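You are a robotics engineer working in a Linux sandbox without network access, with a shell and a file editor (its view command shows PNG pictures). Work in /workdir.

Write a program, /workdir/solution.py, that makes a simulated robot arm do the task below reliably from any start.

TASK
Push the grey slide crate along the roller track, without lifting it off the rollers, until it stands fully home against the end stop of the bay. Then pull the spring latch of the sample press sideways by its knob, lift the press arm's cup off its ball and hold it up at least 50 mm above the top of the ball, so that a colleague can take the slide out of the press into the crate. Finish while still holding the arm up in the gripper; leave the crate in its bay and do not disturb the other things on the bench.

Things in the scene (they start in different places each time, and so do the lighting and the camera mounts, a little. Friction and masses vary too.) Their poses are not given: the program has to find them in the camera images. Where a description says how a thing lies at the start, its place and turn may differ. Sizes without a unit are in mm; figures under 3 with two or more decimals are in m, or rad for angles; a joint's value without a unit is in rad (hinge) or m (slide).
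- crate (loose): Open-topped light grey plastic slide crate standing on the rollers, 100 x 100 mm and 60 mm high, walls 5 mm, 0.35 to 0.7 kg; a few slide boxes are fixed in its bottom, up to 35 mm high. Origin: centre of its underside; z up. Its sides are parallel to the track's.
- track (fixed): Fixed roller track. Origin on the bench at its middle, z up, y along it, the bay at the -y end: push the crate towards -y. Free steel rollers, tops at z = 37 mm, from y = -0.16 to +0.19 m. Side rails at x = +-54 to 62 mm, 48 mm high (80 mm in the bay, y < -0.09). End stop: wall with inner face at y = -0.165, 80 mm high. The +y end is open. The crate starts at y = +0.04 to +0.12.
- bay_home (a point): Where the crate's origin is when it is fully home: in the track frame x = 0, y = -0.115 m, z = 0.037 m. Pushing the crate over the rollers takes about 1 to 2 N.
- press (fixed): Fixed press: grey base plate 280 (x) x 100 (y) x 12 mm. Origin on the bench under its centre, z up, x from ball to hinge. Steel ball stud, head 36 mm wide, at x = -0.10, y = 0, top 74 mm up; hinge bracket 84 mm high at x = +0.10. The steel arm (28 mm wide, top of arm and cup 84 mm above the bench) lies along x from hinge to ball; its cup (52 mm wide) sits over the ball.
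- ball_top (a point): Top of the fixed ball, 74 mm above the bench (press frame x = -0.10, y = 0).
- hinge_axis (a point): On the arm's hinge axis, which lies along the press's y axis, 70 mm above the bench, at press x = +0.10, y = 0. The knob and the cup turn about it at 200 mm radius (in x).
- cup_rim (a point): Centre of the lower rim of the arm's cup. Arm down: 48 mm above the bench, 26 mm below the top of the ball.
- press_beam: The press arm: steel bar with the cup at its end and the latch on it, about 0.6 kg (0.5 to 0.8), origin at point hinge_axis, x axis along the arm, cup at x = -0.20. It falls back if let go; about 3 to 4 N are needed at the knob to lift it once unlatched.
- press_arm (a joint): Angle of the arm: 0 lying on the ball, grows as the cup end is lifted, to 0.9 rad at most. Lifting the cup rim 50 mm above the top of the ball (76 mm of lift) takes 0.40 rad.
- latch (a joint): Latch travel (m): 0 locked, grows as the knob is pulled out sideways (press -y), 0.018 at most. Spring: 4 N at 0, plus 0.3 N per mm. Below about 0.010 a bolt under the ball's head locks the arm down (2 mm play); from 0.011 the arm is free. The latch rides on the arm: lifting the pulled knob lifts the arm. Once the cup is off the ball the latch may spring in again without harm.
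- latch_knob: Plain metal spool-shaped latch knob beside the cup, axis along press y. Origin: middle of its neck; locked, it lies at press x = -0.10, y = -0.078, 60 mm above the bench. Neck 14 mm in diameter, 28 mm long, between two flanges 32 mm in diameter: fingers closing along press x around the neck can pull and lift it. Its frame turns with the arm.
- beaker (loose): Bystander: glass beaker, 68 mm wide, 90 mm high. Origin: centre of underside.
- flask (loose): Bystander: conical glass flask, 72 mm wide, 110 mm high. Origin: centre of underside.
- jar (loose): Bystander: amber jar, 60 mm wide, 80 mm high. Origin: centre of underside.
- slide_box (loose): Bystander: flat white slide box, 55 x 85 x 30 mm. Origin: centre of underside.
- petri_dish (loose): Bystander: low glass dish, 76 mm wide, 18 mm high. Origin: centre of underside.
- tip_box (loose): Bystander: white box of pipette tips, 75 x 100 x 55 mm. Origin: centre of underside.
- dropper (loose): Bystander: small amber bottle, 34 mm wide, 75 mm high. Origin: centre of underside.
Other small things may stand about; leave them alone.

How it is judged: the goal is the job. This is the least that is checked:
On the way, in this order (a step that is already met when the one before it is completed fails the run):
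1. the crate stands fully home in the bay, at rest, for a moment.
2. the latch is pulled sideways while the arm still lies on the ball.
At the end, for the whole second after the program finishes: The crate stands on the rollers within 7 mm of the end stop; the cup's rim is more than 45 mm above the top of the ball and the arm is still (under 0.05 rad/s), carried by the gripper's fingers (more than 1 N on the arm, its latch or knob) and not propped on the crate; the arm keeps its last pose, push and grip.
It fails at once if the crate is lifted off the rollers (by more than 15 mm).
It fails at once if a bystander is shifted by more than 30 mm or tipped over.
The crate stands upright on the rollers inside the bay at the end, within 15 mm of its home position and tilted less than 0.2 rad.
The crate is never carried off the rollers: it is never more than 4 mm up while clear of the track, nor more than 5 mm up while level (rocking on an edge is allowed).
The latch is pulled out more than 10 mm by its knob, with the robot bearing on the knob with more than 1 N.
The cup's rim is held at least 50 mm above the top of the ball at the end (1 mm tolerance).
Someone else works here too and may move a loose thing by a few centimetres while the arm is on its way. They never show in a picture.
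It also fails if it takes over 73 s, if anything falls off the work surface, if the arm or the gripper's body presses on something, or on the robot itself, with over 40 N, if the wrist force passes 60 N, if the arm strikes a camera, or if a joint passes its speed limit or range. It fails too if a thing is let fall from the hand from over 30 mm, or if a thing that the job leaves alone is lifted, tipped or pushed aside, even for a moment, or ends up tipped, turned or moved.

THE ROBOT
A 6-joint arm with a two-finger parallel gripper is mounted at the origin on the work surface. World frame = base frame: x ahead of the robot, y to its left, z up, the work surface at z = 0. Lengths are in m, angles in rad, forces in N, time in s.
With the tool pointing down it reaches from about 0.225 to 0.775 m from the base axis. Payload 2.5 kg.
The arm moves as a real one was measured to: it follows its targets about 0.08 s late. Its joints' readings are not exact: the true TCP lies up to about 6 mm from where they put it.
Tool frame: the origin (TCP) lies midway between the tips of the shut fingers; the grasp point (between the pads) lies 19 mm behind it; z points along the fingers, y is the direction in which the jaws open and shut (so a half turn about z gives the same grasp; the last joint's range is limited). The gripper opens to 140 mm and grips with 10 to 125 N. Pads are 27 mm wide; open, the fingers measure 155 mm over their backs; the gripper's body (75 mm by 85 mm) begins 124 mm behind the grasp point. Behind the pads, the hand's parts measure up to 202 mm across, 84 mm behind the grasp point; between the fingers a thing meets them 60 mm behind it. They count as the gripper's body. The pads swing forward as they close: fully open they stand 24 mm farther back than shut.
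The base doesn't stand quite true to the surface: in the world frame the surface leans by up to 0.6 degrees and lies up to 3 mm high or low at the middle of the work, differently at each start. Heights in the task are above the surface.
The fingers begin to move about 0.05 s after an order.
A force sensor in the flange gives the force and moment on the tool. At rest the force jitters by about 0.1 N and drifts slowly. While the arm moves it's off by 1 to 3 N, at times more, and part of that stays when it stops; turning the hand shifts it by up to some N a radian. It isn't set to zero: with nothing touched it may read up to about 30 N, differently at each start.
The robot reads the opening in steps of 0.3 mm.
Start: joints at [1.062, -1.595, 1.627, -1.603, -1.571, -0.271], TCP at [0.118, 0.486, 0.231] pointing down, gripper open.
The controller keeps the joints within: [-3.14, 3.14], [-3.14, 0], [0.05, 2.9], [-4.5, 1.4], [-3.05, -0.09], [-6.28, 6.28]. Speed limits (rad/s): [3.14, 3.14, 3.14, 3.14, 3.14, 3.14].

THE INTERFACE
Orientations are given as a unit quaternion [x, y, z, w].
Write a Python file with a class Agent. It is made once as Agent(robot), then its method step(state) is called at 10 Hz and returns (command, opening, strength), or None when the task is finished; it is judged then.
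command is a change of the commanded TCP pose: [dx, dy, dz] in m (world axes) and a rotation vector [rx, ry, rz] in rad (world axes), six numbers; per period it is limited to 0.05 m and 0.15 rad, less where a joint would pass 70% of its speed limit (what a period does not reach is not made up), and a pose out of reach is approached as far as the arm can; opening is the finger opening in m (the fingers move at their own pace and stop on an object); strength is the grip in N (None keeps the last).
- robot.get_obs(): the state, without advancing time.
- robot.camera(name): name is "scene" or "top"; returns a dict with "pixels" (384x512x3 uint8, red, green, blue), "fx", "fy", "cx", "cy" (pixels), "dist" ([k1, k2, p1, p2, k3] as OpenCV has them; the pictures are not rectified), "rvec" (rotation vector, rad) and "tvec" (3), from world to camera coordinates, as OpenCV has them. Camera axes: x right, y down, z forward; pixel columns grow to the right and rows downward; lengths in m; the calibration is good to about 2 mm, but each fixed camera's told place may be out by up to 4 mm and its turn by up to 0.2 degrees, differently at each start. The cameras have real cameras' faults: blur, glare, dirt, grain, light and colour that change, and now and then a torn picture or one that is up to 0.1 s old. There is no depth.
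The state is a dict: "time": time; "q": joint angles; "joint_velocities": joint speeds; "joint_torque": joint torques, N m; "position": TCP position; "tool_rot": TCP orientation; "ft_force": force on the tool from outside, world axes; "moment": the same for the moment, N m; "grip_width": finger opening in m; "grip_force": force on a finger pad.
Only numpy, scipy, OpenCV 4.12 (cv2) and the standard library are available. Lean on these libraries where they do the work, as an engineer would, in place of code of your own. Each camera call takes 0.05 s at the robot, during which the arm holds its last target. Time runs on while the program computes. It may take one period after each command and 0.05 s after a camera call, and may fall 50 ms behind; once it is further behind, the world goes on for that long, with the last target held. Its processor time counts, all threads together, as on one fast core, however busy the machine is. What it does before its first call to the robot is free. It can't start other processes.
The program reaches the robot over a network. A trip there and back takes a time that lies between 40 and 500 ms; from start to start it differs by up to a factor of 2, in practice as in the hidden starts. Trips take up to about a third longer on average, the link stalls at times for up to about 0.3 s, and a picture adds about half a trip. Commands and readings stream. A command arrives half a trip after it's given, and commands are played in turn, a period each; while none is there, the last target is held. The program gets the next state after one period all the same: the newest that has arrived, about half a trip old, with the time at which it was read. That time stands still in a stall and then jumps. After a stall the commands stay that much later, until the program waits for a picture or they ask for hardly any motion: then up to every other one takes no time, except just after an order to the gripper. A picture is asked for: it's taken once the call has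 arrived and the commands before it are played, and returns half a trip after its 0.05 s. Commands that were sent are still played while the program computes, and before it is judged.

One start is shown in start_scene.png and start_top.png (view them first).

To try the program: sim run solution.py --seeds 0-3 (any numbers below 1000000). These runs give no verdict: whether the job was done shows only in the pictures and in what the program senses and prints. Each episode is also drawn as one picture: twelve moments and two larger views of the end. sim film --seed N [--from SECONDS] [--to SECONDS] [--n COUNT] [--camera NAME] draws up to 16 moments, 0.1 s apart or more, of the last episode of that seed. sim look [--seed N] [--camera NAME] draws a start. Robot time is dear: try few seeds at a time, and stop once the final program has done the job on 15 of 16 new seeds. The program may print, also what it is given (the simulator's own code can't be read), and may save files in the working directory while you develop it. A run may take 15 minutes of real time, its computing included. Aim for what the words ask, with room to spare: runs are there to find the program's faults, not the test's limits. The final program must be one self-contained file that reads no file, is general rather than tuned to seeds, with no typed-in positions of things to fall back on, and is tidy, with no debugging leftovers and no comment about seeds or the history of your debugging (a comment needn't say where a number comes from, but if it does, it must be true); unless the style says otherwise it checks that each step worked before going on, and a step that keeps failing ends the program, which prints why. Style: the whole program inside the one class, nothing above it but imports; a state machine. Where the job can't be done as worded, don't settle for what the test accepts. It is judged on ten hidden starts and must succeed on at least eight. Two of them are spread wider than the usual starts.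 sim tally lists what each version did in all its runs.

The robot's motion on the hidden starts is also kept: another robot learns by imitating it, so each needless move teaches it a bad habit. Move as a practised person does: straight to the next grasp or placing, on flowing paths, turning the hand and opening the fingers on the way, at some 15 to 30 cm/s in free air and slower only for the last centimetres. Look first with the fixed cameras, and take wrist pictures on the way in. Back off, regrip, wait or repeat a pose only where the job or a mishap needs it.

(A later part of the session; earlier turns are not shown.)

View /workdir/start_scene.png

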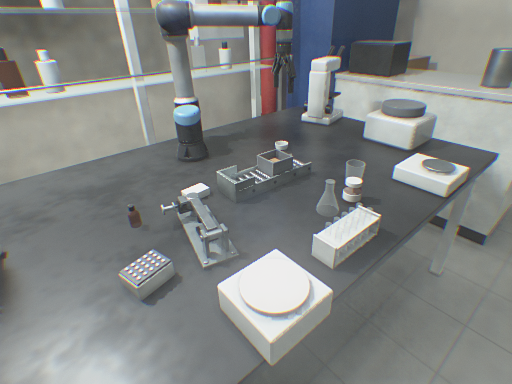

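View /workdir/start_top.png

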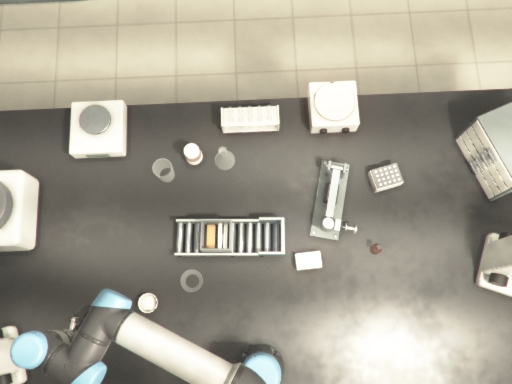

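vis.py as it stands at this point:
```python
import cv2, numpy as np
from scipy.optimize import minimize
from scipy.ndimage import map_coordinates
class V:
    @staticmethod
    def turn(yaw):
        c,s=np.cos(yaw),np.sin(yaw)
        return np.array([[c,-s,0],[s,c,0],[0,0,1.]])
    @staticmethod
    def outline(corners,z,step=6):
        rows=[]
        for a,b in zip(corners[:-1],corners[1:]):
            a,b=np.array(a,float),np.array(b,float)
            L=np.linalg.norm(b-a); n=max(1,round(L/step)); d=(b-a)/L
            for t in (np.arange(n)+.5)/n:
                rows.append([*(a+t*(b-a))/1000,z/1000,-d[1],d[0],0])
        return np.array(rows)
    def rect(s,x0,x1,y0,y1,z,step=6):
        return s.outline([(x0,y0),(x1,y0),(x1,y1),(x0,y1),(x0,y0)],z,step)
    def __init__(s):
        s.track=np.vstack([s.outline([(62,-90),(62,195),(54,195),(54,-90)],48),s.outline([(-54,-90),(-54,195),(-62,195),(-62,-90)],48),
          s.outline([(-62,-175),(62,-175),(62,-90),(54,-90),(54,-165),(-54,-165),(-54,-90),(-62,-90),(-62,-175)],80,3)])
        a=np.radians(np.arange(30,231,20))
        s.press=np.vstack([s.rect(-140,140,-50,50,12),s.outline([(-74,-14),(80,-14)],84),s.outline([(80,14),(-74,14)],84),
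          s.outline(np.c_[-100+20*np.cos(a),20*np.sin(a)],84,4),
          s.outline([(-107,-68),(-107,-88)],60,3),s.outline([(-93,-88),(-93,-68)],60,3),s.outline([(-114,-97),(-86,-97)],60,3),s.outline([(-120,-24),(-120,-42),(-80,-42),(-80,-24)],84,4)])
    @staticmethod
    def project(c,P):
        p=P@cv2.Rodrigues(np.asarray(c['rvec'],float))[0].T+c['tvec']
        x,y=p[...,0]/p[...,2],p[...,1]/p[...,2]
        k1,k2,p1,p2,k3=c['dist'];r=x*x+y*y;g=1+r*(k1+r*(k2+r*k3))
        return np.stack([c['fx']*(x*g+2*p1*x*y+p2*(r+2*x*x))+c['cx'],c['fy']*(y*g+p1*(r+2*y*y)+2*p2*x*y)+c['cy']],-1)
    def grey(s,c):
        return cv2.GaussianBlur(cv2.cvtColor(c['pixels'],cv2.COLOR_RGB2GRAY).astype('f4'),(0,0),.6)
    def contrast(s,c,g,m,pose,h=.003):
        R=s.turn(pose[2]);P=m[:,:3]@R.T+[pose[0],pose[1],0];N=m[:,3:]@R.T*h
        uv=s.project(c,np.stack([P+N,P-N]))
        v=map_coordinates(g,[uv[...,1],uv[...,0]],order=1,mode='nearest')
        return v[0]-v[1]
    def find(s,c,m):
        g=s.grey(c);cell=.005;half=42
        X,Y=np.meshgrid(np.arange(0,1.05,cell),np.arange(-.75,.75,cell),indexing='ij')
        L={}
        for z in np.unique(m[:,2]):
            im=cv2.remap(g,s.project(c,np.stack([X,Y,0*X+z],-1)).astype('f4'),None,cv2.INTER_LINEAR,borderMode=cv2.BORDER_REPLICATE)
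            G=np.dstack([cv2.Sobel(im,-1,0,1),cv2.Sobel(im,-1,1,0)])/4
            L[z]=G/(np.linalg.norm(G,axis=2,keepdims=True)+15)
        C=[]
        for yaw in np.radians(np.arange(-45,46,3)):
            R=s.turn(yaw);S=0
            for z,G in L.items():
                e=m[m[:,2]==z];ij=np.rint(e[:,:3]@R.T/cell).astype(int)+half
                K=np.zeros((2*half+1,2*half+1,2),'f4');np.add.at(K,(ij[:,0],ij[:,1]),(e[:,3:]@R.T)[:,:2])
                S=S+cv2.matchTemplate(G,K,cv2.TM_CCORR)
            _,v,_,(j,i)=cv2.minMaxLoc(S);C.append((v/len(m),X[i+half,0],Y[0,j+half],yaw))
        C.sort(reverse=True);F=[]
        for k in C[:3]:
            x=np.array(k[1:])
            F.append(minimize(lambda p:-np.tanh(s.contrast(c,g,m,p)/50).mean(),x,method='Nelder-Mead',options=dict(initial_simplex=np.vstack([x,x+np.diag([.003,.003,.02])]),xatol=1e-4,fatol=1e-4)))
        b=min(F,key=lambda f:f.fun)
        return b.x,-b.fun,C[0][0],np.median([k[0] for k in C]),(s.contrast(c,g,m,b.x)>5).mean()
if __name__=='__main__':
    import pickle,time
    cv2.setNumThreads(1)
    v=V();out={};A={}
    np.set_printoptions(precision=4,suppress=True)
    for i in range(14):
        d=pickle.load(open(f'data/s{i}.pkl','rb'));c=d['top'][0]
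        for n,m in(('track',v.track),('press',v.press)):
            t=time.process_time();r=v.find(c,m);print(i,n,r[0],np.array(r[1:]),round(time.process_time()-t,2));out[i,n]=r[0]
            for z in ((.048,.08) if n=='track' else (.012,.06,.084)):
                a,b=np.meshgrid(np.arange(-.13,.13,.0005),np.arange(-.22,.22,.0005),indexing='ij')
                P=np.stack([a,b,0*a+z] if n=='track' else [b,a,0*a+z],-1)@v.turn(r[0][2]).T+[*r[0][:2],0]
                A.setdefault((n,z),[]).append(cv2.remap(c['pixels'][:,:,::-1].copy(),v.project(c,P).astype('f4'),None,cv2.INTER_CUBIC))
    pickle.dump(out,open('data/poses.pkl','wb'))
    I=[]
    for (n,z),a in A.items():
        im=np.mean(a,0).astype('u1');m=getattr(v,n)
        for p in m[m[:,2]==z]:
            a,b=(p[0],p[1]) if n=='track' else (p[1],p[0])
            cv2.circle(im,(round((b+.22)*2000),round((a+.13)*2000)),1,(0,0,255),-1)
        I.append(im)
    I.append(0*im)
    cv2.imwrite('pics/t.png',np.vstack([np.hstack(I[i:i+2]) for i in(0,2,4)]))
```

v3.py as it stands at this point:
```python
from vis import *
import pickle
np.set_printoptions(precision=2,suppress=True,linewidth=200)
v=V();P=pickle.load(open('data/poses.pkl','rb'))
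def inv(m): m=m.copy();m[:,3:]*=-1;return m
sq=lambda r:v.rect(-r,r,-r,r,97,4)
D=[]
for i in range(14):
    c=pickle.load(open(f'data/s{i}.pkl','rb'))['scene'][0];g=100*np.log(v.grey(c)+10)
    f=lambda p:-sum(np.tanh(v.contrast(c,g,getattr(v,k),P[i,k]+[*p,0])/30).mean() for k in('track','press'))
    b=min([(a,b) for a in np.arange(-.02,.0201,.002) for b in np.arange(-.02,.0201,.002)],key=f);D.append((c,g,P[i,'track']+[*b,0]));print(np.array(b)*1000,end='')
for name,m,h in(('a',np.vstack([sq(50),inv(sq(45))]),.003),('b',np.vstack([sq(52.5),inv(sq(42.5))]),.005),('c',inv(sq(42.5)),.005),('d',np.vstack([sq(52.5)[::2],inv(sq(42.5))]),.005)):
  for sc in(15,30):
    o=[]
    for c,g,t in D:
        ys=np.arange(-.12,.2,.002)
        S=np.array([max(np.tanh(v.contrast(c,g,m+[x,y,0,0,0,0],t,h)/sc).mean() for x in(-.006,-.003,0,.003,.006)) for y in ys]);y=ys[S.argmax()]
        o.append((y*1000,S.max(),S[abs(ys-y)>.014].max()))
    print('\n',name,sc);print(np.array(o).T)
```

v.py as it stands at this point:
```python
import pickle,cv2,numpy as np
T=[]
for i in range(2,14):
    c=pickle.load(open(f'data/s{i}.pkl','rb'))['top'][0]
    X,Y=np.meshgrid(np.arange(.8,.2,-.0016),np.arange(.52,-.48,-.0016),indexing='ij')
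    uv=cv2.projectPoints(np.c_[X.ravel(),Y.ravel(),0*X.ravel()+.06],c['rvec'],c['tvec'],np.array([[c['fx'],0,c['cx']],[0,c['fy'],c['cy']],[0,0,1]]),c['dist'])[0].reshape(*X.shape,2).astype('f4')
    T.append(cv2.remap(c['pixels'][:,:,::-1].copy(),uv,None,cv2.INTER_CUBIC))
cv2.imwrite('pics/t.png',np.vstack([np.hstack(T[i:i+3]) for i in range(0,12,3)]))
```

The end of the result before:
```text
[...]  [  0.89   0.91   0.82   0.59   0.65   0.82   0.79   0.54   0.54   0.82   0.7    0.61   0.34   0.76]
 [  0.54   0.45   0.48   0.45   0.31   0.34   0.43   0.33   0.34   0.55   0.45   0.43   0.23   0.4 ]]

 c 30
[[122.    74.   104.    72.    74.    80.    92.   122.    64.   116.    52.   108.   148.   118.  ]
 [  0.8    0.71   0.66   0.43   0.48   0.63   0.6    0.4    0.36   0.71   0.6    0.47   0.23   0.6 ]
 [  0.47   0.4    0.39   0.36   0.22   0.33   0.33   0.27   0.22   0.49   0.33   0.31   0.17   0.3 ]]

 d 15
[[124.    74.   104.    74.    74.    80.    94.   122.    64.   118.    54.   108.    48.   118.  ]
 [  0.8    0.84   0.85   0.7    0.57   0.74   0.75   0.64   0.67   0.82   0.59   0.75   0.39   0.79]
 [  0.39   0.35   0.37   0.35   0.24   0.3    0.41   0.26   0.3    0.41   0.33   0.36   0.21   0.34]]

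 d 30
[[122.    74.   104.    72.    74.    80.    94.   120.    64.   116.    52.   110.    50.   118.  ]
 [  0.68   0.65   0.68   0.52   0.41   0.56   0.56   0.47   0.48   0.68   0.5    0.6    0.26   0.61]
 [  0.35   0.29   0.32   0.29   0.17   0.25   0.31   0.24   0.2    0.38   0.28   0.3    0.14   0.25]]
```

```bash
cd /workdir; cat > solution.py <<'E'
import cv2
import numpy as np
from scipy.interpolate import BSpline
from scipy.ndimage import map_coordinates
from scipy.optimize import minimize
from scipy.spatial.transform import Rotation


class Agent:
    """Pushes the crate home, then unlatches the press and holds its arm up.

    A state machine: each state is a generator that yields one command per period
    and returns the next state. A fixture's pose is (x, y, yaw) on the bench.
    """

    class Failure(Exception):
        """A step could not be done; the message says why."""

    PERIOD = 0.1
    TRIES = 3
    FREE_SPEED = 0.28
    ACCELERATION = 0.7
    TRAVEL_Z = 0.14          # fingertips clear everything on the bench
    HALF_PAD = 0.0135

    # Track frame.
    HALF_CRATE = 0.05
    HOME_Y = -0.115
    TRACK_END_Y = 0.195
    PUSH_Z = 0.06
    PUSH_SPEED = 0.15
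    CREEP_SPEED = 0.015
    STOP_FORCE = 6.0

    # Press frame.
    KNOB = np.array([-0.10, -0.078, 0.06])
    HINGE = np.array([0.10, 0.0, 0.07])
    KNOB_OPENING = 0.065
    PULL = 0.0155
    LIFT_ANGLE = 0.52

    def __init__(self, robot):
        cv2.setNumThreads(1)
        self.robot = robot
        self.track_edges, self.crate_edges, self.plate_edges, self.arm_edges = self.edge_models()
        self.press_edges = np.vstack([self.plate_edges, self.arm_edges])
        self.obs = None
        self.target = None               # commanded TCP position
        self.attitude = None             # commanded TCP orientation
        self.opening, self.strength = 0.14, 40.0
        self.track = self.press = self.crate_y = None
        self.scene_shift = None          # scene camera's view of a pose minus the top camera's
        self.reach_shift = np.zeros(3)   # where the arm finds a place minus where it was seen
        self.force_zero = np.zeros(3)
        self.attempts = {}
        self.state = self.survey()

    def step(self, state):
        self.obs = state
        if self.target is None:
            self.target = np.array(state["position"], float)
            self.attitude = Rotation.from_quat(state["tool_rot"])
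        while self.state is not None:
            try:
                return next(self.state)
            except StopIteration as finished:
                self.state = finished.value() if finished.value else None
            except self.Failure as failure:
                print(f"Stopped: {failure}")
                self.state = None
        return None

    # ---------------------------------------------------------------- states

    def survey(self):
        """Find the fixtures in the top view and the crate in the scene view."""
        top, scene = self.picture("top"), self.picture("scene")
        self.track = self.find_fixture(top, self.track_edges)
        self.press = self.find_fixture(top, self.press_edges)
        if self.track is not None and self.press is not None:
            self.scene_shift = self.register(scene)
            self.crate_y = self.find_crate(scene)
            if self.crate_y is not None:
                return self.approach_crate
        self.retry("the track, press and crate could not all be found in the pictures")
        yield from self.hold(2)
        return self.survey

    def approach_crate(self):
        """Go above the gap behind the crate and glance at it: it may have been moved."""
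        self.opening = 0.0
        hover = self.on_track(self.entry_y(), self.TRAVEL_Z)
        bend = hover + [0, 0, 0.6 * max(0.0, self.target[2] - hover[2])]
        yield from self.move([bend, hover], attitude=self.hand_down(self.track))
        while (crate_y := self.find_crate(self.picture("scene"))) is None:
            self.retry("the crate is no longer seen on the track")
            yield from self.hold(1)
        self.crate_y = crate_y
        return self.push_crate

    def push_crate(self):
        """Drop in behind the crate and roll it along until the end stop is felt."""
        entry = self.entry_y()
        home = self.HOME_Y + self.HALF_CRATE + self.HALF_PAD
        along = self.axes(self.track)[:, 1]
        self.tare()
        path = [self.on_track(entry, self.PUSH_Z + 0.03), self.on_track(entry, self.PUSH_Z),
                self.on_track(entry - 0.04, self.PUSH_Z), self.on_track(home + 0.014, self.PUSH_Z)]
        yield from self.move(path, speed=self.PUSH_SPEED, end_speed=self.CREEP_SPEED)
        while self.force(self.track)[1] < self.STOP_FORCE:
            if self.local(self.track, self.target)[1] < home - 0.025:
                raise self.Failure("no end stop was felt")
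            yield self.command(self.target - along * self.CREEP_SPEED * self.PERIOD)
        self.reach_shift = along * (self.local(self.track, self.obs["position"])[1] - home)
        yield from self.hold(5)
        return self.approach_knob

    def approach_knob(self):
        back = self.target + 0.012 * self.axes(self.track)[:, 1]
        grasp = self.world(self.press, self.KNOB + [0, -0.005, -0.016]) + self.reach_shift
        path = [back, [*back[:2], 0.11], [*back[:2], 0.15], [*grasp[:2], 0.15], [*grasp[:2], 0.10], grasp]
        for command in self.move(path, attitude=self.hand_down(self.press)):
            yield command
            if self.target[2] > 0.10:
                self.opening = self.KNOB_OPENING
        return self.grasp_knob

    def grasp_knob(self):
        axes = self.axes(self.press)
        yield from self.hold(3)
        self.tare()
        self.opening, self.strength = 0.0, 10.0
        for _ in range(15):
            yield self.command(self.target + axes[:, 0] * np.clip(self.force(self.press)[0] * 3e-5, -.001, .001))
        for _ in range(20):
            if self.obs["grip_width"] < 0.028 or self.force(self.press)[1] < -30:
                break
            yield self.command(self.target + axes[:, 1] * 0.0005)
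        yield from self.hold(8)
        return None

    def retry(self, reason):
        """Count a failed attempt, and give up when there have been too many."""
        self.attempts[reason] = self.attempts.get(reason, 0) + 1
        if self.attempts[reason] >= self.TRIES:
            raise self.Failure(reason)

    # ---------------------------------------------------------------- motion and force

    def command(self, target, attitude=None):
        """The command that takes the commanded pose to the given one."""
        attitude = self.attitude if attitude is None else attitude
        change = np.r_[target - self.target, (attitude * self.attitude.inv()).as_rotvec()]
        self.target, self.attitude = np.array(target), attitude
        return change, self.opening, self.strength

    def hold(self, periods):
        for _ in range(periods):
            yield self.command(self.target)

    def timed(self, points, speed, end_speed=0.0):
        """Resample a dense path to one point per period, within the speed and acceleration."""
        distance = np.r_[0, np.cumsum(np.linalg.norm(np.diff(points, axis=0), axis=1))]
        tangent = np.gradient(points, distance, axis=0)
        curvature = np.linalg.norm(np.gradient(tangent, distance, axis=0), axis=1)
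        squared = np.minimum(speed ** 2, 1.5 * self.ACCELERATION / (curvature + 1e-9))
        squared[[0, -1]] = 0.0, end_speed ** 2
        ramps = 2 * self.ACCELERATION * np.abs(distance[:, None] - distance)
        speeds = np.sqrt((squared + ramps).min(axis=1))
        times = np.r_[0, np.cumsum(2 * np.diff(distance) / (speeds[1:] + speeds[:-1]))]
        ticks = np.linspace(0, times[-1], int(np.ceil(times[-1] / self.PERIOD)) + 1)[1:]
        return np.column_stack([np.interp(ticks, times, column) for column in points.T])

    def move(self, corners, speed=FREE_SPEED, end_speed=0.0, attitude=None):
        """Follow a path with rounded corners, turning the hand on the way."""
        control = np.vstack([self.target, *corners])
        degree = min(2, len(corners))
        knots = np.r_[[0] * degree, np.linspace(0, 1, len(control) - degree + 1), [1] * degree]
        points = self.timed(BSpline(knots, control, degree)(np.linspace(0, 1, 200)), speed, end_speed)
        start = self.attitude
        turn = np.zeros(3) if attitude is None else (attitude * start.inv()).as_rotvec()
        for index, point in enumerate(points, 1):
            share = np.sin(np.pi / 2 * min(1.0, 1.25 * index / len(points))) ** 2
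            yield self.command(point, Rotation.from_rotvec(share * turn) * start)

    def tare(self):
        self.force_zero = np.array(self.obs["ft_force"])

    def force(self, pose):
        """Force on the tool since the last tare, in a fixture's axes."""
        return (self.obs["ft_force"] - self.force_zero) @ self.axes(pose)

    # ---------------------------------------------------------------- geometry

    @staticmethod
    def axes(pose):
        return cv2.Rodrigues(np.array([0.0, 0.0, pose[2]]))[0]

    def world(self, pose, points):
        return np.asarray(points) @ self.axes(pose).T + [pose[0], pose[1], 0.0]

    def local(self, pose, points):
        return (np.asarray(points) - [pose[0], pose[1], 0.0]) @ self.axes(pose)

    def on_track(self, y, z):
        return self.world(self.track, [0.0, y, z])

    def hand_down(self, pose):
        """Fingers down, jaws along the fixture's x axis."""
        return Rotation.from_matrix(self.axes(pose) @ [[0, 1, 0], [1, 0, 0], [0, 0, -1]])

    def entry_y(self):
        """Where the fingers come down: well behind the crate, but over the track if possible."""
        touching = self.crate_y + self.HALF_CRATE + self.HALF_PAD
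        return np.clip(self.TRACK_END_Y, touching + 0.02, touching + 0.045)

    # ---------------------------------------------------------------- vision

    @staticmethod
    def outline(corners, z, spacing):
        """Edge samples (point in m, normal) along a polyline in mm that is brighter on its left."""
        corners = np.asarray(corners, float)
        rows = []
        for start, side in zip(corners, np.diff(corners, axis=0)):
            length = np.linalg.norm(side)
            count = max(1, round(length / spacing))
            for share in (np.arange(count) + 0.5) / count:
                point = np.r_[start + share * side, z] / 1000
                rows.append([*point, -side[1] / length, side[0] / length, 0.0])
        return np.array(rows)

    def edge_models(self):
        """Outlines of the upward faces, which catch the light: track, crate, press plate, press arm."""
        def box(x, y):
            return [(-x, -y), (x, -y), (x, y), (-x, y), (-x, -y)]

        line = self.outline
        track = np.vstack([
            line([(62, -90), (62, 195), (54, 195), (54, -90)], 48, 6),
            line([(-54, -90), (-54, 195), (-62, 195), (-62, -90)], 48, 6),
            line([(-62, -175), (62, -175), (62, -90), (54, -90), (54, -165),
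                  (-54, -165), (-54, -90), (-62, -90), (-62, -175)], 80, 3)])
        # The crate's rim is drawn twice its width, as the blur shows it.
        crate = np.vstack([line(box(52.5, 52.5), 97, 4), line(box(42.5, 42.5)[::-1], 97, 4)])
        plate = line(box(140, 50), 12, 6)
        around = np.radians(np.arange(30, 231, 20))
        arm = np.vstack([
            line([(-74, -14), (80, -14)], 84, 6), line([(80, 14), (-74, 14)], 84, 6),     # bar
            line(np.c_[20 * np.cos(around) - 100, 20 * np.sin(around)], 84, 4),           # cup
            line([(-120, -24), (-120, -42), (-80, -42), (-80, -24)], 84, 4),              # latch
            line([(-107, -68), (-107, -88)], 60, 3), line([(-93, -88), (-93, -68)], 60, 3),
            line([(-114, -97), (-86, -97)], 60, 3)])                                      # knob
        return track, crate, plate, arm

    def picture(self, name):
        """A camera's view with its log brightness, in which contrast hardly depends on the light."""
        view = dict(self.robot.camera(name))
        grey = cv2.cvtColor(view["pixels"], cv2.COLOR_RGB2GRAY).astype(np.float32)
        view["brightness"] = np.log(cv2.GaussianBlur(grey, (0, 0), 0.6) + 10)
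        return view

    @staticmethod
    def sample(view, points):
        """Brightness at which the view shows world points."""
        matrix = np.array([[view["fx"], 0, view["cx"]], [0, view["fy"], view["cy"]], [0, 0, 1]])
        if "flat" not in view:
            view["flat"] = cv2.undistort(view["brightness"], matrix, np.asarray(view["dist"]))
            view["projection"] = matrix @ np.c_[cv2.Rodrigues(np.asarray(view["rvec"]))[0], view["tvec"]]
        pixels = cv2.perspectiveTransform(points.reshape(1, -1, 3), view["projection"])[0]
        return map_coordinates(view["flat"], pixels.T[::-1], order=1, mode="nearest").reshape(points.shape[:-1])

    def match(self, view, edges, pose, reach=0.003):
        """How well the view shows the edges at a pose, from -1 to 1."""
        offset = reach * edges[:, 3:]
        bright, dark = self.sample(view, self.world(pose, [edges[:, :3] + offset, edges[:, :3] - offset]))
        return float(np.tanh((bright - dark) / 0.25).mean())

    def find_fixture(self, view, edges):
        """Pose of a fixture, or None: correlate its edges over the bench, then refine."""
        cell, half = 0.005, 42
        xs, ys = np.meshgrid(np.arange(0.0, 1.05, cell), np.arange(-0.75, 0.75, cell), indexing="ij")
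        layers = []
        for z in np.unique(edges[:, 2]):
            plan = self.sample(view, np.dstack([xs, ys, np.full_like(xs, z)]))
            slope = np.dstack([cv2.Sobel(plan, -1, 0, 1), cv2.Sobel(plan, -1, 1, 0)])
            slope /= np.linalg.norm(slope, axis=2, keepdims=True) + 0.5
            layers.append((slope, edges[edges[:, 2] == z]))
        candidates = []
        for yaw in np.radians(np.arange(-48, 49, 4)):
            pose, votes = (0.0, 0.0, yaw), 0.0
            for slope, layer in layers:
                cells = np.rint(self.world(pose, layer[:, :3]) / cell).astype(int) + half
                kernel = np.zeros((2 * half + 1, 2 * half + 1, 2), np.float32)
                np.add.at(kernel, (cells[:, 0], cells[:, 1]), self.world(pose, layer[:, 3:])[:, :2])
                votes = votes + cv2.matchTemplate(slope, kernel, cv2.TM_CCORR)
            _, peak, _, (column, row) = cv2.minMaxLoc(votes)
            candidates.append((peak, xs[row + half, 0], ys[0, column + half], yaw))
        simplex = np.vstack([np.zeros(3), np.diag([0.003, 0.003, 0.02])])
        fits = [minimize(lambda pose: -self.match(view, edges, pose), start, method="Nelder-Mead",
                         options={"initial_simplex": start + simplex})
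                for _, *start in sorted(candidates)[-3:]]
        best = min(fits, key=lambda fit: fit.fun)
        return best.x if -best.fun > 0.35 else None

    def register(self, scene):
        """Shift that lays both fixtures onto the scene view, whose calibration errs differently."""
        steps = np.linspace(-0.022, 0.022, 19)
        return max((np.array([x, y, 0.0]) for x in steps for y in steps),
                   key=lambda shift: self.match(scene, self.track_edges, self.track + shift)
                   + self.match(scene, self.press_edges, self.press + shift))

    def find_crate(self, scene):
        """The crate's place along the track, or None."""
        pose = self.track + self.scene_shift
        score, y = max((self.match(scene, self.crate_edges + [x, y, 0, 0, 0, 0], pose, 0.005), y)
                       for x in (-0.004, 0.0, 0.004) for y in np.arange(-0.125, 0.19, 0.003))
        return y if score > 0.25 else None
E
cat > log.py <<'E'

import pickle as _pk
_Base=Agent
class Agent(_Base):
    def __init__(s,r):
        super().__init__(r); s.L=[]; s.pics=[]; s.last=None
    def picture(s,n):
        v=super().picture(n); s.pics.append((n,s.obs['time'],{k:v[k] for k in 'pixels fx fy cx cy dist rvec tvec'.split()})); return v
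    def find_crate(s,v):
        y=super().find_crate(v); print('  crate',y and round(y,3)); return y
    def retry(s,why):
        print('  RETRY',why); super().retry(why)
    def step(s,st):
        out=super().step(st); n=s.state.__name__ if s.state else 'end'
        if n!=s.last: print('%.2f %s'%(st['time'],n)); s.last=n
        if s.track is not None and s.press is not None:
            f=s.track if 'crate' in n else s.press
            s.L.append((n,st['time'],*s.local(f,s.target)*1e3,*s.local(f,st['position'])*1e3,*s.force(f),st['grip_width']*1e3,st['grip_force']))
        if out is None:
            name='/workdir/data/r_%d.pkl'%(abs(hash(tuple(s.pics[0][2]['tvec'])))%10**8); print('shift',(s.reach_shift*1e3).round(1),name)
            _pk.dump(dict(L=s.L,pics=s.pics,track=s.track,press=s.press,shift=s.scene_shift),open(name,'wb'))
        return out
E
cat > go.sh <<'E'
cat solution.py log.py > dev.py; sim run dev.py --seeds $1 > o.txt; cat o.txt
awk '/^seed/{s=$2+0} match($0,/\/workdir\/data\/r_[0-9]+.pkl/){system("mv " substr($0,RSTART,RLENGTH) " data/run" s ".pkl")}' o.txt
E
cat > sh.py <<'E'
import pickle,sys
for r in pickle.load(open(f'data/run{sys.argv[1]}.pkl','rb'))['L']:
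    if r[1]>=float(sys.argv[2]) and (len(sys.argv)<4 or r[1]<float(sys.argv[3])): print('%-14s %5.2f | %6.1f %6.1f %6.1f | %6.1f %6.1f %6.1f | %5.1f %5.1f %5.1f | %5.1f %4.1f'%r)
E
cat > v4.py <<'E'
from solution import *
import pickle,time
np.set_printoptions(precision=1,suppress=True)
a=Agent(None);P=pickle.load(open('data/poses.pkl','rb'))
for i in range(14):
    d=pickle.load(open(f'data/s{i}.pkl','rb'))
    class R: camera=lambda n:d[n][0]
    a.robot=R;t=time.process_time();list(a.survey());top=a.picture('top')
    print(i,(a.track-P[i,'track'])*1e3,(a.press-P[i,'press'])*1e3,'%.2f %.2f crate %.3f  t %.2f'%(a.match(top,a.track_edges,a.track),a.match(top,a.press_edges,a.press),a.crate_y,time.process_time()-t))
E
python3 v4.py && sh go.sh 0 && python3 sh.py 0 0
```

```text
0 [ 0.2  0.4 -2.3] [-0.2 -0.1 -0.7] 0.82 0.90 crate 0.124  t 0.47
1 [ 0.1  0.2 -1.2] [-0.1 -0.1  0.4] 0.80 0.87 crate 0.073  t 0.45
2 [0.3 0.2 0.1] [-0.3 -0.1  2.2] 0.87 0.87 crate 0.103  t 0.45
3 [ 0.  -0.2  0.6] [ 0.1 -0.1  1.7] 0.90 0.91 crate 0.073  t 0.45
4 [-0.1  0.2 -0.1] [-0.   0.2  3.6] 0.91 0.89 crate 0.076  t 0.44
5 [-0.  -0.   0.1] [-0.2  0.1 -0.6] 0.86 0.82 crate 0.082  t 0.44
6 [-0.1  0.1 -0.4] [-0.1 -0.2  0.7] 0.92 0.90 crate 0.091  t 0.45
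7 [ 0.2  0.  -0.5] [ 0.  -0.2  1.6] 0.85 0.91 crate 0.121  t 0.45
8 [-0.1  0.   0.6] [-0.   0.1  2.3] 0.92 0.89 crate 0.064  t 0.45
9 [-0.  0. -0.] [-0.1  0.   0.2] 0.78 0.85 crate 0.115  t 0.46
10 [-0.1  0.2  0.2] [-0.2 -0.1 -0.3] 0.88 0.92 crate 0.055  t 0.47
11 [ 0.  0. -0.] [-0.1  0.  -0.1] 0.76 0.52 crate 0.109  t 0.47
12 [ 0.1 -0.  -0.6] [-0.2 -0.1  1. ] 0.89 0.91 crate 0.049  t 0.47
13 [0.1 0.1 0.7] [-0.1 -0.2  2.3] 0.90 0.89 crate 0.118  t 0.47
seed 0: ran (15.45 s, 0.48 s of it while the program computed)
  peaks (forces smoothed over 0.04 s; joint_speed as a share of its limit): {'wrist_N': 25.58, 'joint_speed': 0.2}
  printed:
      crate 0.124
    0.00 approach_crate
      crate 0.124
    3.22 push_crate
    7.55 approach_knob
    10.15 grasp_knob
    14.05 end
    shift [-0.3 -2.4 -0. ] /workdir/data/r_60308513.pkl
seed 0 drawn, picture: /workdir/pics/film_15_0.png
1 run
approach_crate  0.00 | -553.9  332.1  230.9 | -558.3  333.1  231.2 |   6.8  17.9 -28.3 | 140.1  0.0
approach_crate  0.82 | -544.5  330.0  230.3 | -558.1  333.1  231.2 |   5.7  17.8 -28.0 | 140.1  0.0
approach_crate  0.92 | -527.5  326.2  229.1 | -555.0  332.4  231.0 |   5.5  18.0 -29.5 | 117.6  0.0
approach_crate  1.02 | -503.8  320.9  227.5 | -547.5  330.7  230.5 |   5.4  18.5 -28.9 |  92.6  0.0
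approach_crate  1.12 | -476.5  314.7  225.5 | -533.1  327.6  229.6 |   3.8  19.0 -28.9 |  67.6  0.0
approach_crate  1.22 | -449.3  308.6  223.5 | -511.7  322.9  228.1 |   6.8  18.8 -29.6 |  42.5  0.0
approach_crate  1.32 | -422.1  302.5  221.4 | -485.7  317.1  226.2 |   4.4  18.2 -29.5 |  17.8  0.0
approach_crate  1.42 | -394.8  296.4  219.1 | -458.5  311.0  224.2 |   5.3  18.1 -29.8 |   0.3  0.0
approach_crate  1.52 | -367.6  290.2  216.8 | -431.2  304.8  222.1 |   6.4  19.2 -28.4 |   0.0  0.0
approach_crate  1.62 | -340.4  284.1  214.3 | -404.0  298.7  219.9 |   5.8  18.7 -27.4 |   0.0  0.0
approach_crate  1.72 | -313.2  278.0  211.7 | -376.7  292.5  217.6 |   6.6  19.9 -29.0 |   0.0  0.0
approach_crate  1.82 | -286.0  271.9  209.0 | -349.6  286.4  215.2 |   5.8  18.5 -29.5 |   0.0  0.0
approach_crate  1.92 | -258.9  265.8  206.1 | -322.3  280.3  212.7 |   7.2  18.3 -28.0 |   0.0  0.0
approach_crate  2.02 | -231.7  259.7  202.9 | -295.2  274.2  210.0 |   5.7  18.0 -28.2 |   0.0  0.0
approach_crate  2.12 | -204.6  253.5  199.6 | -268.0  268.1  207.1 |   4.7  17.5 -27.4 |   0.0  0.0
approach_crate  2.22 | -177.5  247.5  195.9 | -240.9  262.0  204.1 |   4.1  16.6 -28.5 |   0.0  0.0
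approach_crate  2.32 | -150.5  241.4  191.9 | -213.8  255.9  200.8 |   4.9  19.2 -26.8 |   0.0  0.0
approach_crate  2.42 | -123.6  235.3  187.4 | -186.6  249.8  197.2 |   6.0  18.4 -28.2 |   0.0  0.0
approach_crate  2.52 |  -96.7  229.3  182.4 | -159.6  243.7  193.4 |   4.9  17.5 -28.6 |   0.0  0.0
approach_crate  2.62 |  -70.0  223.3  176.5 | -132.6  237.6  189.1 |   5.5  18.1 -28.6 |   0.0  0.0
approach_crate  2.72 |  -43.6  217.3  169.2 | -105.7  231.5  184.2 |   5.5  20.2 -29.9 |   0.0  0.0
approach_crate  2.82 |  -21.3  212.3  160.7 |  -78.9  225.5  178.6 |   5.8  18.6 -27.9 |   0.0  0.0
approach_crate  2.92 |   -6.6  209.0  151.7 |  -52.5  219.6  171.8 |   7.4  18.6 -28.6 |   0.0  0.0
approach_crate  3.02 |   -0.6  207.6  143.4 |  -28.9  214.1  163.6 |   6.5  15.5 -27.0 |   0.0  0.0
approach_crate  3.12 |   -0.0  207.5  140.0 |  -11.7  210.1  154.6 |   7.6  18.0 -29.0 |   0.0  0.0
push_crate      3.22 |   -0.0  207.5  136.6 |   -2.8  208.0  146.1 |   0.0   0.0   0.0 |   0.0  0.0
push_crate      3.45 |   -0.0  207.5  126.6 |   -0.0  207.5  139.8 |  -1.5   0.7   0.2 |   0.0  0.0
push_crate      3.55 |   -0.0  207.5  112.1 |    0.0  207.5  137.7 |  -1.2   0.7  -0.0 |   0.0  0.0
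push_crate      3.65 |   -0.0  207.5   97.4 |    0.2  207.6  130.1 |  -1.5   1.1  -0.1 |   0.0  0.0
push_crate      3.75 |   -0.0  207.5   82.8 |    0.2  207.6  117.1 |  -1.0   1.0  -1.0 |   0.0  0.0
push_crate      3.84 |   -0.0  206.5   69.1 |    0.1  207.6  103.7 |  -0.7   1.0   0.1 |   0.0  0.0
push_crate      3.95 |   -0.0  198.3   61.5 |    0.1  207.5   87.8 |  -1.0   1.3  -0.8 |   0.0  0.0
push_crate      4.05 |   -0.0  183.8   60.0 |   -0.0  206.8   73.8 |  -0.6   2.3  -1.1 |   0.0  0.0
push_crate      4.15 |   -0.0  169.2   60.0 |   -0.2  200.9   64.0 |  -0.7   2.4  -1.5 |   0.0  0.0
push_crate      4.25 |   -0.0  154.5   60.0 |   -0.2  188.7   60.3 |  -0.0   0.7  -0.1 |   0.0  0.0
push_crate      4.35 |   -0.0  139.9   60.0 |   -0.0  174.4   59.9 |   1.5   4.2  -1.9 |   0.0  1.4
push_crate      4.45 |   -0.0  125.2   60.0 |   -0.0  159.6   60.0 |  -0.0   2.7  -2.2 |   0.0  0.5
push_crate      4.55 |   -0.0  110.6   60.0 |   -0.0  144.9   59.9 |  -0.2   3.2  -2.3 |   0.0  0.4
push_crate      4.65 |   -0.0   95.9   60.0 |   -0.0  130.3   60.0 |  -0.2   1.9  -1.9 |   0.0  0.4
push_crate      4.75 |   -0.0   81.2   60.0 |   -0.0  115.6   59.9 |  -1.0   0.7  -1.0 |   0.0  0.4
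push_crate      4.85 |   -0.0   66.6   60.0 |    0.0  101.0   59.9 |  -0.5   0.9  -2.0 |   0.0  0.4
push_crate      4.95 |    0.0   51.9   60.0 |    0.0   86.3   60.0 |  -0.3   2.1  -1.6 |   0.0  0.4
push_crate      5.05 |    0.0   37.3   60.0 |   -0.0   71.6   59.9 |  -0.7   1.6  -1.8 |   0.0  0.4
push_crate      5.15 |   -0.0   22.6   60.0 |   -0.0   57.0   60.0 |  -3.1   1.1  -2.2 |   0.0  0.4
push_crate      5.25 |    0.0    8.0   60.0 |   -0.0   42.3   59.9 |  -0.9  -0.3  -1.0 |   0.0  0.4
push_crate      5.35 |   -0.0   -6.7   60.0 |   -0.0   27.7   59.9 |  -0.6   2.1  -0.0 |   0.0  0.4
push_crate      5.45 |    0.0  -21.2   60.0 |   -0.0   13.1   59.9 |  -1.4   2.1  -0.9 |   0.0  0.4
push_crate      5.55 |    0.0  -32.2   60.0 |   -0.0   -1.6   59.9 |  -1.0   3.1   0.2 |   0.0  0.4
push_crate      5.65 |    0.0  -37.5   60.0 |   -0.0  -16.1   59.9 |  -1.6   1.0  -0.4 |   0.0  0.3
push_crate      5.75 |    0.0  -39.0   60.0 |   -0.0  -28.3   59.9 |  -0.5   0.5  -0.6 |   0.0  0.3
push_crate      5.85 |   -0.0  -40.5   60.0 |    0.0  -35.5   60.0 |  -0.4   1.2  -1.4 |   0.0  0.3
push_crate      5.95 |   -0.0  -42.0   60.0 |   -0.0  -38.4   60.0 |   0.0   1.5  -1.2 |   0.0  0.4
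push_crate      6.05 |   -0.0  -43.5   60.0 |   -0.0  -39.9   59.9 |  -1.0   2.3  -1.1 |   0.0  0.4
push_crate      6.15 |   -0.0  -45.0   60.0 |   -0.1  -41.3   60.0 |  -0.6   2.5  -1.3 |   0.0  0.4
push_crate      6.25 |   -0.0  -46.5   60.0 |   -0.0  -42.8   60.0 |  -0.9   1.9  -1.4 |   0.0  0.4
push_crate      6.35 |   -0.0  -48.0   60.0 |   -0.0  -44.4   59.9 |  -0.6   2.4  -0.9 |   0.0  0.4
push_crate      6.45 |   -0.0  -49.5   60.0 |   -0.1  -45.8   59.9 |  -0.8   2.3  -1.2 |   0.0  0.4
push_crate      6.55 |   -0.0  -51.0   60.0 |   -0.1  -47.3   59.9 |  -1.2   1.6  -1.4 |   0.0  0.4
push_crate      6.65 |   -0.0  -52.5   60.0 |   -0.1  -48.9   59.9 |  -0.6   2.1  -1.5 |   0.0  0.4
push_crate      6.75 |   -0.0  -54.0   60.0 |   -0.1  -50.3   59.9 |  -0.8   2.4  -1.2 |   0.0  0.4
push_crate      6.85 |   -0.0  -55.5   60.0 |   -0.1  -51.8   59.9 |  -0.5   2.3  -1.5 |   0.0  0.4
push_crate      6.95 |   -0.0  -57.0   60.0 |   -0.2  -53.1   59.9 |  -2.7   4.9   0.1 |  -0.0  1.7
push_crate      7.05 |   -0.0  -57.0   60.0 |   -0.2  -53.9   59.9 |  -2.1  10.7  -0.3 |  -0.0  4.9
push_crate      7.15 |   -0.0  -57.0   60.0 |   -0.2  -54.1   59.9 |  -2.0  18.9   0.0 |  -0.0  8.8
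push_crate      7.25 |   -0.0  -57.0   60.0 |   -0.2  -54.2   60.0 |  -1.5  19.7  -0.6 |  -0.0  9.1
push_crate      7.35 |   -0.0  -57.0   60.0 |   -0.3  -54.2   59.9 |  -1.2  19.9  -0.2 |  -0.0  9.0
push_crate      7.45 |   -0.0  -57.0   60.0 |   -0.2  -54.2   60.0 |  -1.1  19.4  -0.3 |  -0.0  9.0
approach_knob   7.55 |   30.5  211.5   60.6 |   30.4  210.9   60.0 |  -4.7  19.0  -0.2 |  -0.0  9.0
approach_knob   7.65 |   29.4  217.9   68.3 |   30.4  211.1   60.0 |  -4.3  17.9  -0.7 |  -0.0  8.6
approach_knob   7.75 |   29.0  220.0   85.3 |   30.1  211.7   60.2 |  -1.1   3.0  -3.9 |   0.0  1.0
approach_knob   7.85 |   29.0  220.0  107.2 |   29.6  215.7   65.7 |  -0.1   1.5  -1.8 |   0.0  0.0
approach_knob   7.95 |   29.0  220.0  123.5 |   28.9  219.2   79.5 |  -2.0   1.4  -0.9 |   0.0  0.0
approach_knob   8.05 |   28.7  219.1  133.0 |   29.0  220.1   99.6 |  -1.4   1.5  -1.3 |   0.0  0.0
approach_knob   8.15 |   24.7  209.8  139.0 |   29.3  220.1  118.0 |  -1.5  -0.4  -0.0 |  20.3  0.0
approach_knob   8.25 |   17.6  192.9  143.3 |   29.0  219.3  129.9 |  -0.0   1.3  -0.0 |  45.3  0.0
approach_knob   8.35 |    7.8  169.5  146.4 |   26.0  212.7  136.9 |  -0.5   1.1  -0.3 |  64.8  0.0
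approach_knob   8.45 |   -3.0  143.9  148.3 |   20.0  198.4  141.8 |  -1.1   2.3   0.1 |  65.1  0.0
approach_knob   8.55 |  -13.8  118.3  149.3 |   11.2  177.2  145.4 |  -0.0   1.2  -0.8 |  65.1  0.0
approach_knob   8.65 |  -24.6   92.7  149.8 |    0.8  152.4  147.7 |   0.3  -1.5  -1.8 |  65.1  0.0
approach_knob   8.75 |  -35.4   67.1  150.0 |   -9.9  126.8  149.1 |   1.1   2.3  -0.2 |  65.1  0.0
approach_knob   8.85 |  -46.2   41.4  149.8 |  -20.8  101.1  149.8 |  -1.7   1.5  -1.7 |  65.1  0.0
approach_knob   8.95 |  -57.0   15.8  149.1 |  -31.6   75.5  150.1 |  -2.0  -1.1  -1.3 |  65.1  0.0
approach_knob   9.05 |  -67.8   -9.8  147.8 |  -42.3   49.9  150.0 |  -1.3  -0.3  -0.1 |  65.1  0.0
approach_knob   9.15 |  -78.5  -35.3  145.4 |  -53.1   24.2  149.5 |   0.6   1.8   0.3 |  65.1  0.0
approach_knob   9.25 |  -88.5  -59.0  141.4 |  -63.9   -1.4  148.3 |   0.3   1.0   0.0 |  65.1  0.0
approach_knob   9.35 |  -95.7  -76.1  135.8 |  -74.6  -26.9  146.3 |   0.8   1.0  -0.9 |  65.1  0.0
approach_knob   9.45 |  -99.3  -84.7  128.0 |  -84.8  -51.0  142.8 |   0.0   0.0   1.0 |  65.1  0.0
approach_knob   9.55 |  -99.6  -85.3  116.5 |  -93.0  -70.0  137.8 |  -1.1  -1.9  -1.7 |  65.1  0.0
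approach_knob   9.65 |  -99.6  -85.3   98.0 |  -96.6  -78.7  133.5 |   1.1   0.1   0.8 |  65.1  0.0
approach_knob   9.75 |  -99.6  -85.3   75.1 |  -99.0  -84.5  125.0 |  -0.1  -0.6   0.1 |  65.1  0.0
approach_knob   9.85 |  -99.6  -85.3   57.8 |  -99.2  -85.5  111.6 |   0.0   0.7   1.4 |  65.1  0.0
approach_knob   9.95 |  -99.6  -85.3   47.5 |  -99.2  -85.6   92.2 |  -0.5   1.0  -0.4 |  65.1  0.0
approach_knob  10.05 |  -99.6  -85.3   44.0 |  -99.6  -85.3   71.1 |  -0.6   2.5  -1.0 |  65.1  0.0
grasp_knob     10.15 |  -99.6  -85.3   44.0 |  -99.8  -85.2   55.6 |   0.0   2.0  -1.3 |  65.1  0.0
grasp_knob     10.25 |  -99.6  -85.3   44.0 |  -99.9  -85.2   47.0 |  -0.9   0.9  -0.7 |  65.1  0.0
grasp_knob     10.35 |  -99.6  -85.3   44.0 |  -99.7  -85.3   44.2 |   0.0   0.4  -0.5 |  65.1  0.0
grasp_knob     10.45 |  -99.6  -85.3   44.0 |  -99.6  -85.3   43.9 |   0.0   0.0   0.0 |  65.1  0.0
grasp_knob     10.55 |  -99.6  -85.3   44.0 |  -99.6  -85.3   44.0 |   0.1   0.1   0.1 |  65.1  0.0
grasp_knob     10.65 |  -99.6  -85.3   44.0 |  -99.6  -85.3   44.0 |   0.1   0.1   0.2 |  55.0  0.0
grasp_knob     10.75 |  -99.1  -85.3   44.0 |  -99.3  -85.4   44.1 |  14.5  -1.9   1.3 |  30.6 12.3
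grasp_knob     10.85 |  -99.0  -85.3   44.0 |  -98.8  -85.4   44.3 |   6.4  -0.5  -1.6 |  30.6 13.6
grasp_knob     10.95 |  -98.8  -85.3   44.0 |  -98.7  -85.3   44.3 |   5.6  -0.3  -1.4 |  30.6 13.6
grasp_knob     11.05 |  -98.7  -85.3   44.0 |  -98.6  -85.3   44.2 |   4.0   0.0  -0.4 |  30.6 13.6
grasp_knob     11.15 |  -98.6  -85.3   44.0 |  -98.5  -85.3   44.2 |   2.6  -0.2  -0.2 |  30.6 13.6
grasp_knob     11.25 |  -98.5  -85.3   44.0 |  -98.4  -85.3   44.2 |   1.8  -0.3   0.3 |  30.6 13.6
grasp_knob     11.35 |  -98.5  -85.3   44.0 |  -98.4  -85.3   44.2 |   0.9  -0.2   0.5 |  30.6 13.6
grasp_knob     11.45 |  -98.5  -85.3   44.0 |  -98.4  -85.3   44.2 |   0.5  -0.2   0.7 |  30.6 13.6
grasp_knob     11.55 |  -98.5  -85.3   44.0 |  -98.3  -85.3   44.2 |   0.5   0.1   0.9 |  30.6 13.6
grasp_knob     11.64 |  -98.5  -85.3   44.0 |  -98.3  -85.3   44.2 |   0.0  -0.3   1.1 |  30.6 13.6
grasp_knob     11.75 |  -98.5  -85.3   44.0 |  -98.3  -85.4   44.2 |   0.3  -0.3   1.0 |  30.6 13.6
grasp_knob     11.85 |  -98.5  -85.3   44.0 |  -98.3  -85.3   44.1 |   0.1  -0.2   1.0 |  30.6 13.7
grasp_knob     11.95 |  -98.5  -84.8   44.0 |  -98.3  -85.4   44.2 |   0.2  -0.1   0.7 |  30.6 13.7
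grasp_knob     12.05 |  -98.5  -84.3   44.0 |  -98.3  -85.3   44.2 |  -0.0  -0.2   0.9 |  30.6 13.7
grasp_knob     12.15 |  -98.5  -83.8   44.0 |  -98.3  -85.3   44.2 |   0.5  -1.5   0.6 |  30.6 13.6
grasp_knob     12.25 |  -98.5  -83.3   44.0 |  -98.3  -85.1   44.2 |   0.3  -4.1  -0.2 |  30.6 13.5
grasp_knob     12.35 |  -98.5  -82.8   44.0 |  -98.3  -85.0   44.2 |   0.3  -6.9  -1.0 |  30.6 13.4
grasp_knob     12.45 |  -98.5  -82.3   44.0 |  -98.3  -84.9   44.3 |   0.1 -10.0  -1.7 |  30.6 13.2
grasp_knob     12.55 |  -98.5  -81.8   44.0 |  -98.3  -84.7   44.3 |   0.8 -12.6  -2.4 |  30.6 13.1
grasp_knob     12.65 |  -98.5  -81.3   44.0 |  -98.3  -84.6   44.3 |   1.0 -15.3  -3.2 |  30.6 13.0
grasp_knob     12.75 |  -98.5  -80.8   44.0 |  -98.3  -84.4   44.4 |   0.9 -18.3  -3.9 |  30.6 12.8
grasp_knob     12.85 |  -98.5  -80.3   44.0 |  -98.3  -84.3   44.5 |   1.2 -20.9  -4.5 |  30.6 12.7
grasp_knob     12.95 |  -98.5  -79.8   44.0 |  -98.3  -84.1   44.5 |   1.3 -23.6  -4.6 |  30.6 12.6
grasp_knob     13.05 |  -98.5  -79.3   44.0 |  -98.3  -83.9   44.6 |   1.6 -26.2  -4.5 |  30.6 12.4
grasp_knob     13.15 |  -98.5  -78.8   44.0 |  -98.3  -83.3   44.6 |   2.1 -22.9  -4.5 |  30.6 11.2
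grasp_knob     13.25 |  -98.5  -78.8   44.0 |  -97.9  -81.5   44.5 |  -1.4  -0.0   1.1 |  21.7  3.3
grasp_knob     13.35 |  -98.5  -78.8   44.0 |  -98.5  -81.1   44.4 |  -2.2 -16.3   0.2 |  13.1 19.0
grasp_knob     13.45 |  -98.5  -78.8   44.0 |  -98.5  -81.0   44.4 |  -2.7 -17.8  -0.5 |  13.1 19.5
grasp_knob     13.55 |  -98.5  -78.8   44.0 |  -98.5  -81.0   44.4 |  -2.6 -17.8  -0.6 |  13.1 19.5
grasp_knob     13.64 |  -98.5  -78.8   44.0 |  -98.5  -81.0   44.4 |  -2.5 -17.9  -0.7 |  13.1 19.5
grasp_knob     13.75 |  -98.5  -78.8   44.0 |  -98.5  -81.0   44.4 |  -2.8 -17.9  -0.5 |  13.1 19.5
grasp_knob     13.84 |  -98.5  -78.8   44.0 |  -98.5  -81.0   44.4 |  -2.5 -17.8  -0.7 |  13.1 19.5
grasp_knob     13.95 |  -98.5  -78.8   44.0 |  -98.5  -81.0   44.4 |  -2.8 -17.7  -0.5 |  13.1 19.5
end            14.05 |  -98.5  -78.8   44.0 |  -98.5  -81.0   44.4 |  -2.8 -17.7  -0.6 |  13.1 19.5
```

View /workdir/pics/film_15_0.png

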